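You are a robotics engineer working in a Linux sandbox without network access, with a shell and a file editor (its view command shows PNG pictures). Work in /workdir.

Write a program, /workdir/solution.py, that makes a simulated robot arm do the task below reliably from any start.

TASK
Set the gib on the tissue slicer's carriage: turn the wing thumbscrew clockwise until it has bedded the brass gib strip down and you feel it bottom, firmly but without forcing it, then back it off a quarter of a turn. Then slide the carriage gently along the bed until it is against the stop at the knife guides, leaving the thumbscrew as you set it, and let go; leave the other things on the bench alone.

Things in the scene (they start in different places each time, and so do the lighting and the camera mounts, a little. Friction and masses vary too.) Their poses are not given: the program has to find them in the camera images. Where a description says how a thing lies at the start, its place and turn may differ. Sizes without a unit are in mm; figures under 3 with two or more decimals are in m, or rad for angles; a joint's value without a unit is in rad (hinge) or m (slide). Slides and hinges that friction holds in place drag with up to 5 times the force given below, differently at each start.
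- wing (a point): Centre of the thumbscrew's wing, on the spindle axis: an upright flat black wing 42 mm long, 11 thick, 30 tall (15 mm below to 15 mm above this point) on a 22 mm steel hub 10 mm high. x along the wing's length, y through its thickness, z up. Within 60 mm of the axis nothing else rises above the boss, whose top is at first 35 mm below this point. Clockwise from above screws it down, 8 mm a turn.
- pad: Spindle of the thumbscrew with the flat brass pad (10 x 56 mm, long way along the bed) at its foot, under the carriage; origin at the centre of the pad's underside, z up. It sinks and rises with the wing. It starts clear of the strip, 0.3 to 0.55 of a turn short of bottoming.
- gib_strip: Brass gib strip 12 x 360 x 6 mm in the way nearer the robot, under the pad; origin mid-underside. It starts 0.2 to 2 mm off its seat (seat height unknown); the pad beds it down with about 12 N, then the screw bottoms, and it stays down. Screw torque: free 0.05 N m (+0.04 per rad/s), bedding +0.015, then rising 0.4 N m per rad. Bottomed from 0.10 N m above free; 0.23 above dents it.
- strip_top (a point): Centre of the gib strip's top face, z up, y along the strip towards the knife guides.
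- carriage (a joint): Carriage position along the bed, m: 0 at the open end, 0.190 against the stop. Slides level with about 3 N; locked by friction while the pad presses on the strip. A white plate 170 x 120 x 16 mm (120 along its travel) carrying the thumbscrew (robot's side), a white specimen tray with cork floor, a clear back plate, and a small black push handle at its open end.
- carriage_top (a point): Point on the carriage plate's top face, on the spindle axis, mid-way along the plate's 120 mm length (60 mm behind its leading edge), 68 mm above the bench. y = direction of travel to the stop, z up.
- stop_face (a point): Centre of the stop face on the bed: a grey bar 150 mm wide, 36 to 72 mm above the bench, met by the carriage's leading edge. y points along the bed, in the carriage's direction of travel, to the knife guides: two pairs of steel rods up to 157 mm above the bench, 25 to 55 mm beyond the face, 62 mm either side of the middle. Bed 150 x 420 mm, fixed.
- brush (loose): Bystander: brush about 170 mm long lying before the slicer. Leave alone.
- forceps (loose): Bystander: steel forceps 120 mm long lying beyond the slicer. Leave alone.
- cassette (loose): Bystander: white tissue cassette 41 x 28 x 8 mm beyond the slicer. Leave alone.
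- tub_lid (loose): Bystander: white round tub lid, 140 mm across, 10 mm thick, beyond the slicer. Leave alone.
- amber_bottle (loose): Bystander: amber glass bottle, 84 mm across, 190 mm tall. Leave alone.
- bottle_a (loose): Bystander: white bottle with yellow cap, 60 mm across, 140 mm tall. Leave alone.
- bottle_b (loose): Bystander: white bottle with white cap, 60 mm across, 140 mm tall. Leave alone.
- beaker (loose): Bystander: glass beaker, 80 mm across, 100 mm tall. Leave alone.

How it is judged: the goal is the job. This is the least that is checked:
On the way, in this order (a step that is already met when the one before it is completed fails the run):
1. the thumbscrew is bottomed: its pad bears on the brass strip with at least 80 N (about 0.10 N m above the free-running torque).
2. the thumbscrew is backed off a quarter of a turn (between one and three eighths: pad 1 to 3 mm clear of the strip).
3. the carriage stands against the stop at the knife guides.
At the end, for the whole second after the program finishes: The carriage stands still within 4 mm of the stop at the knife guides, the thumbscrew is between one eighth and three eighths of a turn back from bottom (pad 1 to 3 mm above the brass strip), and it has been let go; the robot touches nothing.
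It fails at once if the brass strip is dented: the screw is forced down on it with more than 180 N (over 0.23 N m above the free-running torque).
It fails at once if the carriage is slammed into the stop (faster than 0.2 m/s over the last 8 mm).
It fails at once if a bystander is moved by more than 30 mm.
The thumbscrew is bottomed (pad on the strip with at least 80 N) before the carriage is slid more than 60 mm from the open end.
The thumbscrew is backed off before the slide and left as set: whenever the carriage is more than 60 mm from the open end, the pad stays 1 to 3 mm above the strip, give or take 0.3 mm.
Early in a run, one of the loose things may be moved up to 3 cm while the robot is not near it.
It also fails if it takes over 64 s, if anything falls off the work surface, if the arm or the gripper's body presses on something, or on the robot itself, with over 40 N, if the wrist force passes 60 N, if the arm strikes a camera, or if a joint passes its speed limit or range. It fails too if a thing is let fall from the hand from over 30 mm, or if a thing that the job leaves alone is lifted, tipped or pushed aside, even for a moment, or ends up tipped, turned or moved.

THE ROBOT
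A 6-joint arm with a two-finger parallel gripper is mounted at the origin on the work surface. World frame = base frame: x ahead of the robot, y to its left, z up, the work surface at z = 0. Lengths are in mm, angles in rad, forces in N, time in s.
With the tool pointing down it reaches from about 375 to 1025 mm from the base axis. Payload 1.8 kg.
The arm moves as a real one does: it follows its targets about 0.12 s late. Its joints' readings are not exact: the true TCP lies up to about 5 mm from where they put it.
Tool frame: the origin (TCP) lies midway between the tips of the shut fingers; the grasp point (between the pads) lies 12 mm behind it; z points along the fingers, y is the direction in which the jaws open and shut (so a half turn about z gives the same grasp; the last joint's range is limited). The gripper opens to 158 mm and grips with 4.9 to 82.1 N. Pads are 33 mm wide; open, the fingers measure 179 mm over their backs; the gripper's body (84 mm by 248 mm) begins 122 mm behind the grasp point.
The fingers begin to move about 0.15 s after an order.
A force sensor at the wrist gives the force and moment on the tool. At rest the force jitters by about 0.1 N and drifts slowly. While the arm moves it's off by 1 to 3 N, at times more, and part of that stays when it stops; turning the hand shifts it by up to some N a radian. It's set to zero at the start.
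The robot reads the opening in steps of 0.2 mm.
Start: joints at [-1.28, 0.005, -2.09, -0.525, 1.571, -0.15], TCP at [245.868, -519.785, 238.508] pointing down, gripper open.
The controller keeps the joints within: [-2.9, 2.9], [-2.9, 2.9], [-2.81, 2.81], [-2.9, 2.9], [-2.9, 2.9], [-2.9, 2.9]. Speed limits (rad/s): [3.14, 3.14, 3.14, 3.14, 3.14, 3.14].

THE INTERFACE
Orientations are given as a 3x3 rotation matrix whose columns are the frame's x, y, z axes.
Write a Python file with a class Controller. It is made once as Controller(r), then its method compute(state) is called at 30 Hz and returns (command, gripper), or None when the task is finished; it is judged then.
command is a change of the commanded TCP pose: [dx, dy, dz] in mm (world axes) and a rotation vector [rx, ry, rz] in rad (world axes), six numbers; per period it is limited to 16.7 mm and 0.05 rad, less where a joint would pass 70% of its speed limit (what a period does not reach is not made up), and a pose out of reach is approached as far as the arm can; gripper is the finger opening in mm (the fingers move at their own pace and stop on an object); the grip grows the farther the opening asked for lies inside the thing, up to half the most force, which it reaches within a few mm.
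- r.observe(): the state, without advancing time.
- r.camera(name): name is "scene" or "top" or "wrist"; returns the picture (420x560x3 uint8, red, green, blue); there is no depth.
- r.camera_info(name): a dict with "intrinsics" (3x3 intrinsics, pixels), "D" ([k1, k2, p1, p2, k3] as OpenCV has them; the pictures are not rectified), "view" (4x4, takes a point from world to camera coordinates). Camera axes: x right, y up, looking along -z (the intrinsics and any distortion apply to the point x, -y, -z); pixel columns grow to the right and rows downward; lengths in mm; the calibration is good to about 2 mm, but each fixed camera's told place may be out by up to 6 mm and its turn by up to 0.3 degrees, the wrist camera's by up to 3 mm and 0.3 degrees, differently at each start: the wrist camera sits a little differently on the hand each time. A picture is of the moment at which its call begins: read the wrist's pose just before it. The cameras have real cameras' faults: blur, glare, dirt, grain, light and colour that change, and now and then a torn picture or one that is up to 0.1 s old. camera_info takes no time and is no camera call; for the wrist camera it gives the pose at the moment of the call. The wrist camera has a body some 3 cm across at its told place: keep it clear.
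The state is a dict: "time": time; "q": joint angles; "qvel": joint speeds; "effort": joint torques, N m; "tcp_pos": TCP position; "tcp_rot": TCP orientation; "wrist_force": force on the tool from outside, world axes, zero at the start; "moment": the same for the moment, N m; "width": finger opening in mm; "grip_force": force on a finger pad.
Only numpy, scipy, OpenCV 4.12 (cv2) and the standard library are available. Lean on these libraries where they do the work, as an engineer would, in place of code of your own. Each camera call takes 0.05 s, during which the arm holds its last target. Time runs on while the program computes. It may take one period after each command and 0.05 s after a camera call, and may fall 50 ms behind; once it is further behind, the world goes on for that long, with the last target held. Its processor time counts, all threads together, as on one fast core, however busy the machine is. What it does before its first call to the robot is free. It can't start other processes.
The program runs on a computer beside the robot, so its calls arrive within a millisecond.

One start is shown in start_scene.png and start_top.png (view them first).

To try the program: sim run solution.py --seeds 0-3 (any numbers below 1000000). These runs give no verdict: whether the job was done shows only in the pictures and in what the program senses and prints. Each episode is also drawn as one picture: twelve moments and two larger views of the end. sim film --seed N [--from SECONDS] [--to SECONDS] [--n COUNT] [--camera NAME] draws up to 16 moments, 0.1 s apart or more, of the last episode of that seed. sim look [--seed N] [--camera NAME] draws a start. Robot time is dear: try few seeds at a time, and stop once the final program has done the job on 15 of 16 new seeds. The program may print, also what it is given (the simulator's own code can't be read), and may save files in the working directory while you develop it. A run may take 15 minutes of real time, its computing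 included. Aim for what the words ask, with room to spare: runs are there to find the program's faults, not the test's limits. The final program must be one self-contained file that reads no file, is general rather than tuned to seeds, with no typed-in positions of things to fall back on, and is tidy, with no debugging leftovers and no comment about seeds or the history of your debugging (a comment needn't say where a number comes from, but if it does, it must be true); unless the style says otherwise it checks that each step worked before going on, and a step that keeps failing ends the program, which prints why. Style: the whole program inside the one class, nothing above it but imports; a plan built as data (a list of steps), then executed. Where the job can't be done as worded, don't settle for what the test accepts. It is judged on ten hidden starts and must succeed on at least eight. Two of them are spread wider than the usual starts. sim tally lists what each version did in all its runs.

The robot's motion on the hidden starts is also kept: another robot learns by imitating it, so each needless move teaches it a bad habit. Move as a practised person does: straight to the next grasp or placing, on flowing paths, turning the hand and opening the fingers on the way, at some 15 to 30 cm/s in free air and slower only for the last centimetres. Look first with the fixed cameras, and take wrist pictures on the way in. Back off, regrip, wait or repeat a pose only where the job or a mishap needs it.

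View /workdir/start_scene.png

View /workdir/start_top.png

```bash
cd /workdir; ls -la; sim --help; nproc; python3 -c "import cv2,numpy,scipy;print(cv2.__version__,numpy.__version__,scipy.__version__)"
```

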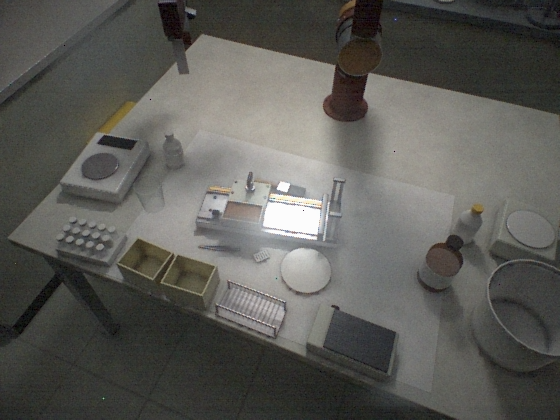

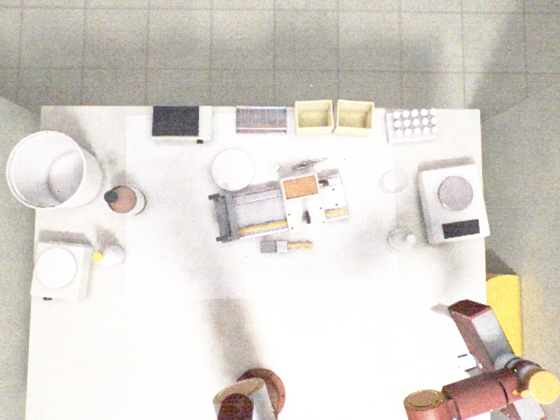

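```text
total 684
drwxr-xr-x  3 agent agent   4096 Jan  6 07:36 .
drwxr-xr-x 23 root  root    4096 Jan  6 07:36 ..
drwxr-xr-x  2 agent agent   4096 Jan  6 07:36 pics
-rw-r--r--  1 agent agent 358784 Jan  1  1970 start_scene.png
-rw-r--r--  1 agent agent 324225 Jan  1  1970 start_top.png
usage: sim [-h] {run,look,film,tally} ...

positional arguments:
  {run,look,film,tally}

options:
  -h, --help            show this help message and exit
4
4.12.0 2.3.5 1.16.1
```

```bash
cd /workdir; for c in run look film tally; do sim $c --help; done; ls -la pics; python3 -c "import matplotlib; print('mpl')"; python3 -c "
import cv2
a=cv2.imread('start_top.png')[130:280,190:370];b=cv2.imread('start_scene.png')[140:290,180:360]
import numpy as np
cv2.imwrite('/tmp/z.png',cv2.resize(np.hstack([a,b]),None,fx=5,fy=5,interpolation=cv2.INTER_CUBIC))"
```

View /tmp/z.png

```text
usage: sim run [-h] [--seeds SEEDS] [--film] program

positional arguments:
  program

options:
  -h, --help     show this help message and exit
  --seeds SEEDS
  --film
usage: sim look [-h] [--seed SEED] [--camera CAMERA]

options:
  -h, --help       show this help message and exit
  --seed SEED
  --camera CAMERA
usage: sim film [-h] [--seed SEED] [--from START] [--to STOP] [--n N]
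                [--camera CAMERA]

options:
  -h, --help       show this help message and exit
  --seed SEED
  --from START
  --to STOP
  --n N
  --camera CAMERA
usage: sim tally [-h] [program]

positional arguments:
  program

options:
  -h, --help  show this help message and exit
total 8
drwxr-xr-x 2 agent agent 4096 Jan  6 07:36 .
drwxr-xr-x 3 agent agent 4096 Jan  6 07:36 ..
Traceback (most recent call last):
  File "<string>", line 1, in <module>
    import matplotlib; print('mpl')
    ^^^^^^^^^^^^^^^^^
ModuleNotFoundError: No module named 'matplotlib'
```

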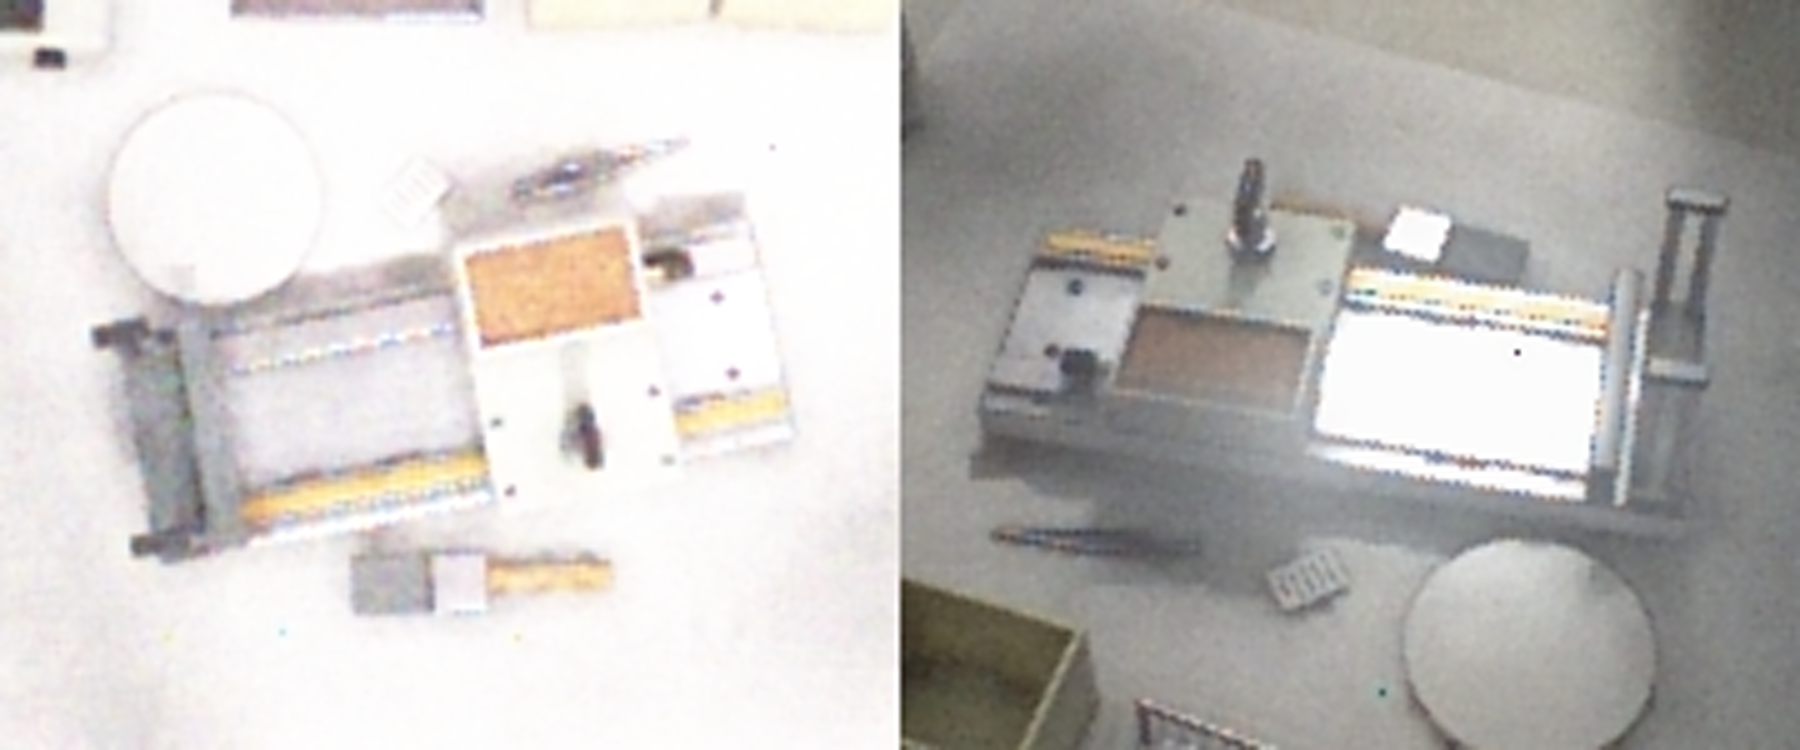

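```bash
cd /workdir; time sim look --seed 1 --camera top; sim look --seed 1 --camera wrist; sim look --seed 2; ls pics
```

```text
picture: /workdir/pics/look_1.png
picture: /workdir/pics/look_2.png
picture: /workdir/pics/look_3.png
look_1.png
look_2.png
look_3.png

real	0m2.447s
user	0m0.026s
sys	0m0.007s
```

```bash
cd /workdir; mkdir -p L; python3 -c "
import cv2
for i in (1,2,3): print(cv2.imread(f'pics/look_{i}.png').shape)"; for s in $(seq 0 11); do for c in top scene; do p=$(sim look --seed $s --camera $c | awk '{print $2}'); mv $p L/${c}_$s.png; done; done; python3 -c "
import cv2,numpy as np
for c in ('top','scene'):
  ims=[cv2.imread(f'L/{c}_{s}.png') for s in range(12)]
  print(ims[0].shape)
  cv2.imwrite(f'/tmp/{c}.png',np.vstack([np.hstack(ims[i:i+3]) for i in range(0,12,3)]))
"
```

View /tmp/top.png

View /tmp/scene.png

View /workdir/pics/look_2.png

```text
(420, 560, 3)
(420, 560, 3)
(420, 560, 3)
(420, 560, 3)
(420, 560, 3)
```

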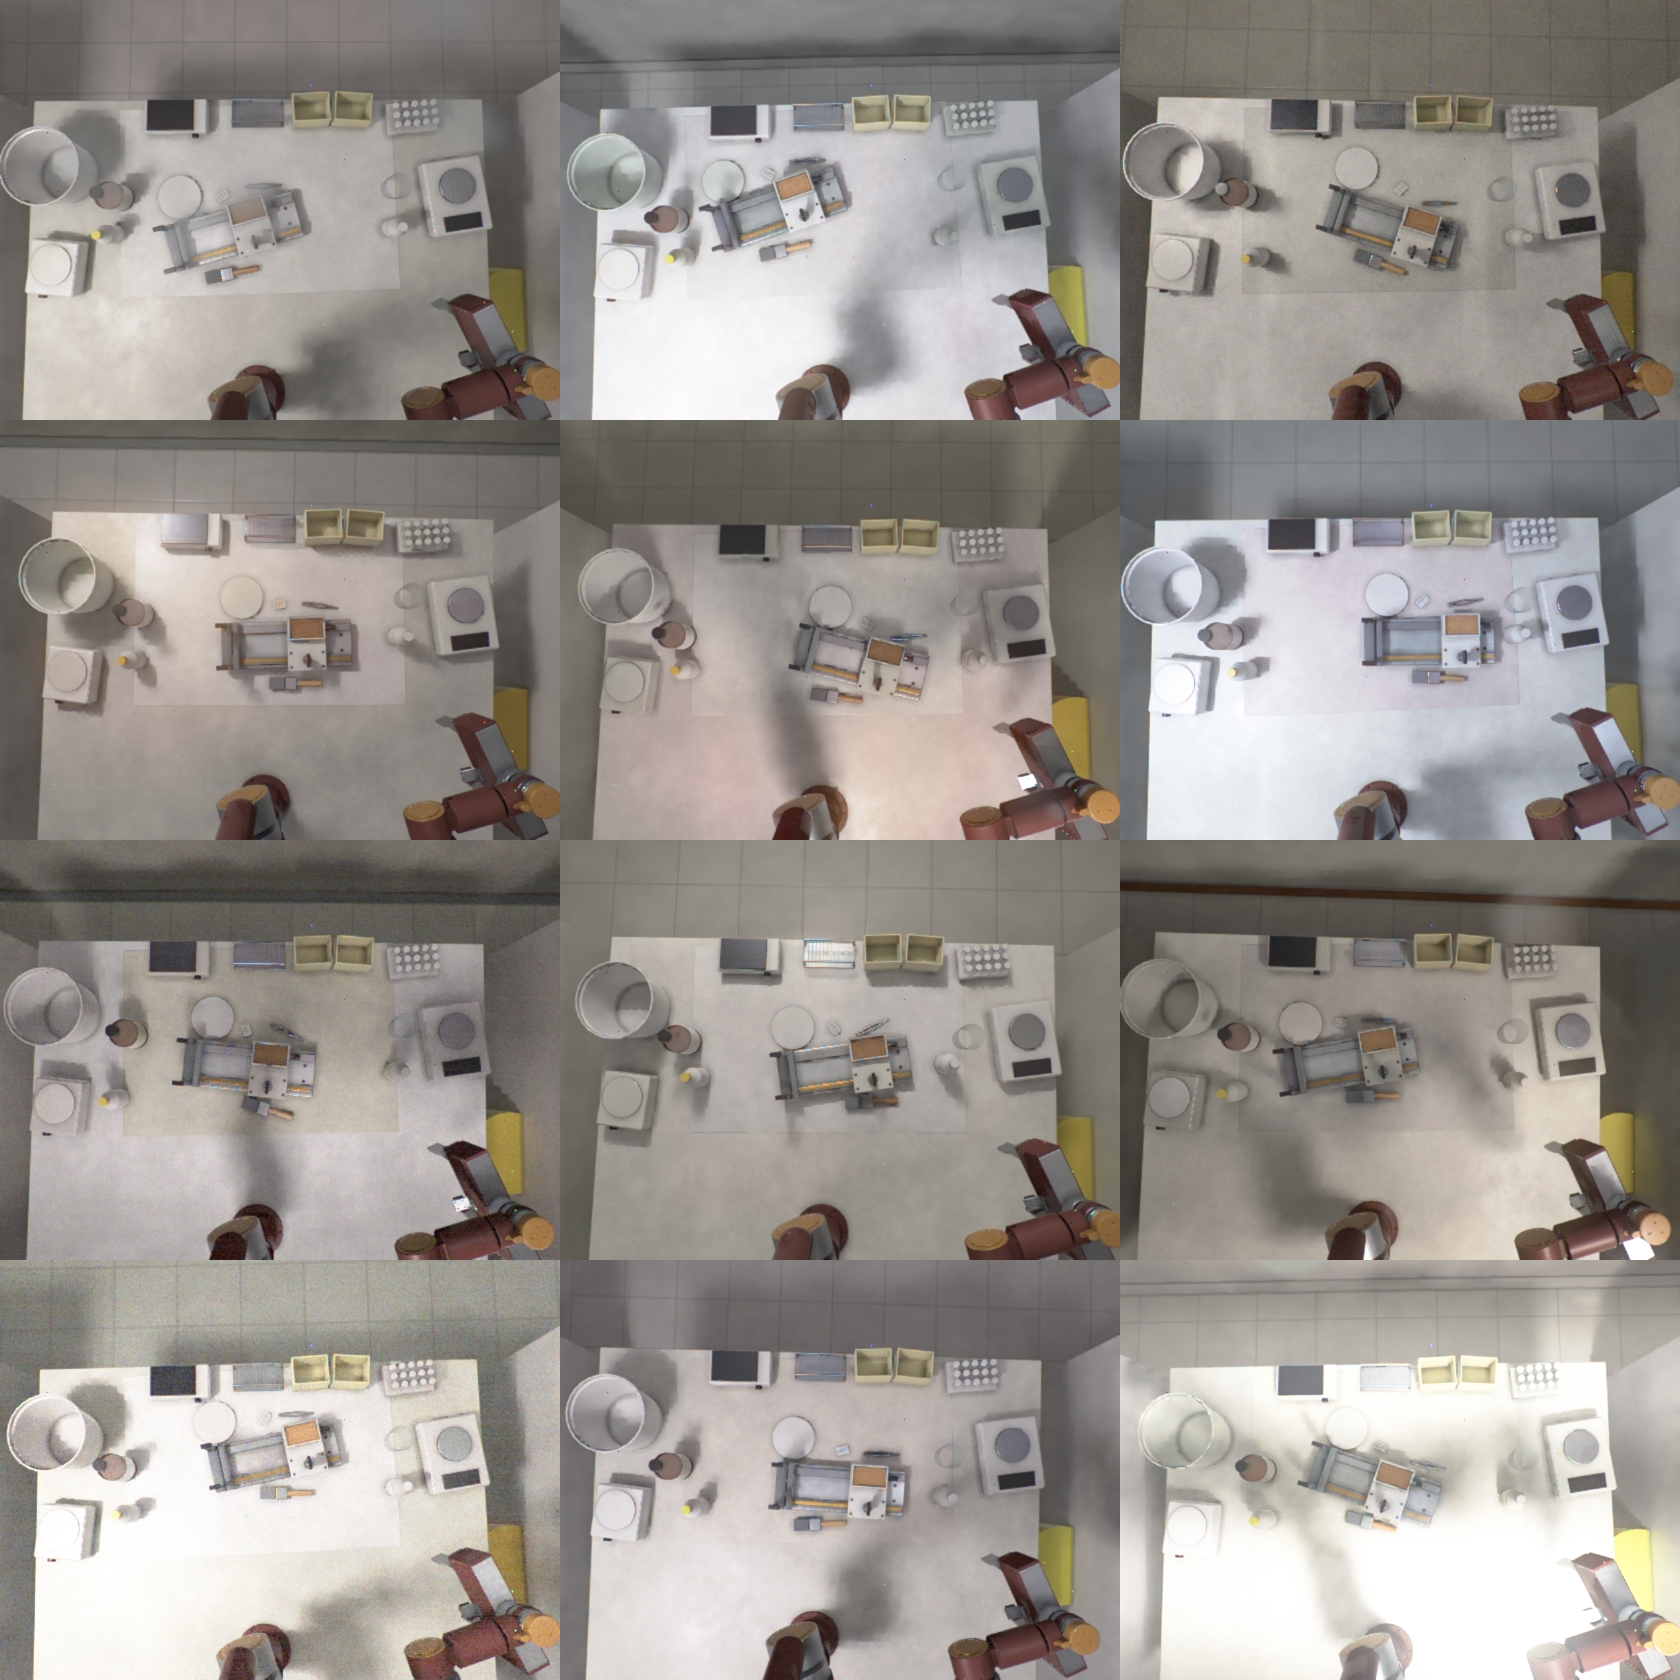

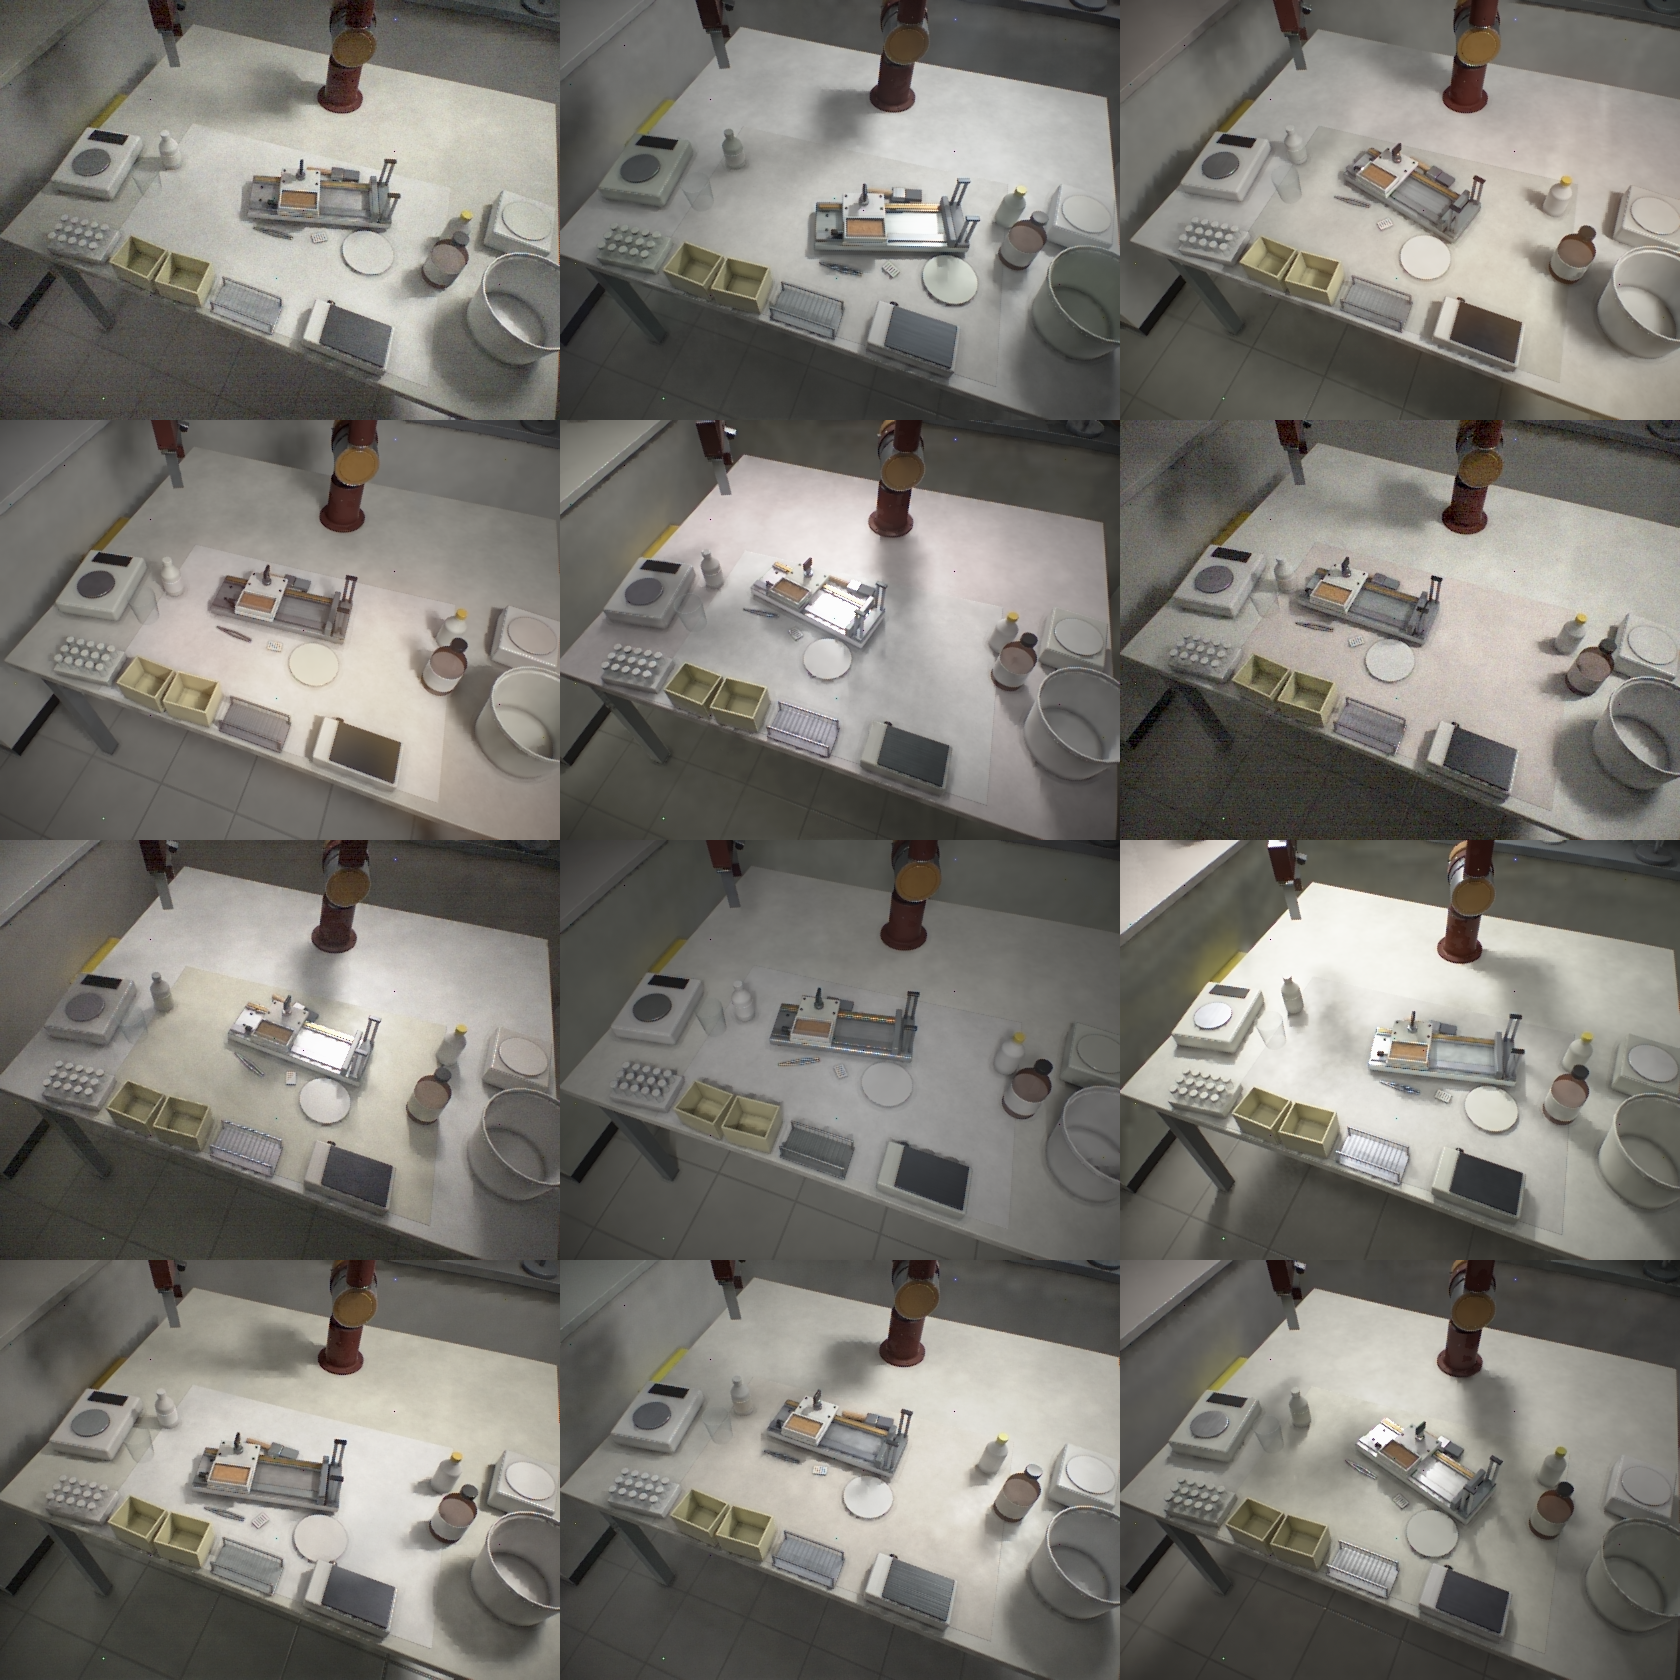

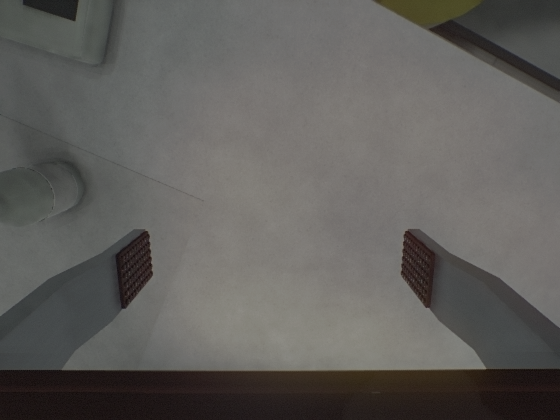

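```bash
cd /workdir; mkdir -p D; cat > probe0.py <<'E'
import numpy as np, pickle, time
class Controller:
    def __init__(s,r): s.r=r
    def compute(s,st):
        d={'st':st}
        for c in ('top','scene','wrist'):
            d[c+'_info']=s.r.camera_info(c); d[c]=[s.r.camera(c) for _ in range(2)]
        pickle.dump(d,open('D/p0_%d.pkl'%time.time_ns(),'wb'))
        np.set_printoptions(precision=4,suppress=True)
        print(st)
        for c in ('top','scene','wrist'): print(c,d[c+'_info'], np.linalg.inv(d[c+'_info']['view']))
        return None
E
sim run probe0.py --seeds 0-1; ls D
```

```text
seed 0: ran (1.6 s)
  peaks (forces smoothed over 0.04 s; joint_speed as a share of its limit): {'wrist_N': 0.25, 'joint_speed': 0.0}
  printed:
    {'time': 0.0, 'q': array([-1.2794,  0.0105, -2.0906, -0.5184,  1.5709, -0.1505]), 'qvel': array([-0.0032, -0.0002,  0.0021, -0.0001, -0.0067, -0.0003]), 'effort': array([  0.0114, -24.9012,  30.7159,  -5.4752,  -0.0008,   0.0056]), 'tcp_pos': array([ 245.2139, -517.3793,  234.2138]), 'tcp_rot': array([[ 0.4276, -0.904 , -0.0033],
           [-0.9039, -0.4276,  0.0114],
           [-0.0117, -0.0019, -0.9999]]), 'wrist_force': array([0., 0., 0.]), 'moment': array([-0.    , -0.0004,  0.0002]), 'grip_force': 0.0, 'width': 157.79500000000002}
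    top {'intrinsics': array([[379.9337,   0.    , 279.43  ],
           [  0.    , 379.435 , 208.17  ],
           [  0.    ,   0.    ,   1.    ]]), 'D': array([-0.0513,  0.063 , -0.0003,  0.0013, -0.0217]), 'view': array([[   -0.0074,    -1.    ,     0.0022,   -65.6684],
           [    0.998 ,    -0.0072,     0.0627,  -588.4549],
           [   -0.0627,     0.0026,     0.998 , -1196.8109],
           [    0.    ,     0.    ,     0.    ,     1.    ]])} [[  -0.0074    0.998    -0.0627  511.7613]
     [  -1.       -0.0072    0.0026  -66.7813]
     [   0.0022    0.0627    0.998  1231.4984]
     [   0.        0.        0.        1.    ]]
    scene {'intrinsics': array([[424.375 ,   0.    , 271.625 ],
           [  0.    , 424.375 , 191.5625],
           [  0.    ,   0.    ,   1.    ]]), 'D': array([ 0.16, -0.22,  0.  ,  0.  ,  0.  ]), 'view': array([[   -0.3568,     0.9341,     0.0071,   251.6366],
           [   -0.7324,    -0.2845,     0.6186,   347.0712],
           [    0.5799,     0.2155,     0.7857, -1632.7079],
           [    0.    ,     0.    ,     0.    ,     1.    ]])} [[  -0.3568   -0.7324    0.5799 1290.7541]
     [   0.9341   -0.2845    0.2155  215.5587]
     [   0.0071    0.6186    0.7857 1066.3034]
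     [   0.        0.        0.        1.    ]]
    wrist {'intrinsics': array([[381.1937,   0.    , 281.6088],
           [  0.    , 380.7125, 210.9   ],
           [  0.    ,   0.    ,   1.    ]]), 'D': array([-0.0536,  0.0594, -0.0008, -0.    , -0.0202]), 'view': array([[  -0.9046,   -0.4262,   -0.0003,   -1.0676],
           [   0.4135,   -0.8775,   -0.243 , -524.3509],
           [   0.1033,   -0.22  ,    0.97  , -606.1048],
           [   0.    ,    0.    ,    0.    ,    1.    ]])} [[  -0.9046    0.4135    0.1033  278.4743]
     [  -0.4262   -0.8775   -0.22   -593.8799]
     [  -0.0003   -0.243     0.97    460.507 ]
     [   0.        0.        0.        1.    ]]
seed 1: ran (1.6 s)
  peaks (forces smoothed over 0.04 s; joint_speed as a share of its limit): {'wrist_N': 0.25, 'joint_speed': 0.0}
  printed:
    {'time': 0.0, 'q': array([-1.2794,  0.0105, -2.0906, -0.5184,  1.5709, -0.1505]), 'qvel': array([-0.0038,  0.0003,  0.0022,  0.0003, -0.0051,  0.0005]), 'effort': array([  0.0144, -24.9195,  30.7228,  -5.4731,   0.0145,   0.013 ]), 'tcp_pos': array([ 245.2148, -517.3779,  234.2117]), 'tcp_rot': array([[ 0.4276, -0.904 , -0.0033],
           [-0.9039, -0.4276,  0.0114],
           [-0.0117, -0.0019, -0.9999]]), 'wrist_force': array([0., 0., 0.]), 'moment': array([0.0046, 0.0031, 0.0017]), 'grip_force': 0.0, 'width': 157.79500000000002}
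    top {'intrinsics': array([[379.9337,   0.    , 279.43  ],
           [  0.    , 379.435 , 208.17  ],
           [  0.    ,   0.    ,   1.    ]]), 'D': array([-0.0513,  0.063 , -0.0003,  0.0013, -0.0217]), 'view': array([[   -0.0202,    -0.9998,    -0.0022,   -43.4935],
           [    0.9972,    -0.0203,     0.0726,  -584.9779],
           [   -0.0727,    -0.0007,     0.9974, -1213.3664],
           [    0.    ,     0.    ,     0.    ,     1.    ]])} [[  -0.0202    0.9972   -0.0727  494.2552]
     [  -0.9998   -0.0203   -0.0007  -56.2088]
     [  -0.0022    0.0726    0.9974 1252.5578]
     [   0.        0.        0.        1.    ]]
    scene {'intrinsics': array([[424.375 ,   0.    , 271.625 ],
           [  0.    , 424.375 , 191.5625],
           [  0.    ,   0.    ,   1.    ]]), 'D': array([ 0.16, -0.22,  0.  ,  0.  ,  0.  ]), 'view': array([[   -0.3214,     0.9469,     0.0065,   225.1975],
           [   -0.7374,    -0.2546,     0.6257,   360.0971],
           [    0.5941,     0.1963,     0.7801, -1608.481 ],
           [    0.    ,     0.    ,     0.    ,     1.    ]])} [[  -0.3214   -0.7374    0.5941 1293.5475]
     [   0.9469   -0.2546    0.1963  194.145 ]
     [   0.0065    0.6257    0.7801 1027.9288]
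     [   0.        0.        0.        1.    ]]
    wrist {'intrinsics': array([[381.1937,   0.    , 281.6088],
           [  0.    , 380.7125, 210.9   ],
           [  0.    ,   0.    ,   1.    ]]), 'D': array([-0.0536,  0.0594, -0.0008, -0.    , -0.0202]), 'view': array([[  -0.9046,   -0.4262,   -0.0003,   -1.0654],
           [   0.4135,   -0.8775,   -0.243 , -524.3515],
           [   0.1033,   -0.22  ,    0.97  , -606.103 ],
           [   0.    ,    0.    ,    0.    ,    1.    ]])} [[  -0.9046    0.4135    0.1033  278.4764]
     [  -0.4262   -0.8775   -0.22   -593.8792]
     [  -0.0003   -0.243     0.97    460.5051]
     [   0.        0.        0.        1.    ]]
2 run
p0_1799221092891170230.pkl
p0_1799221092929339827.pkl
```

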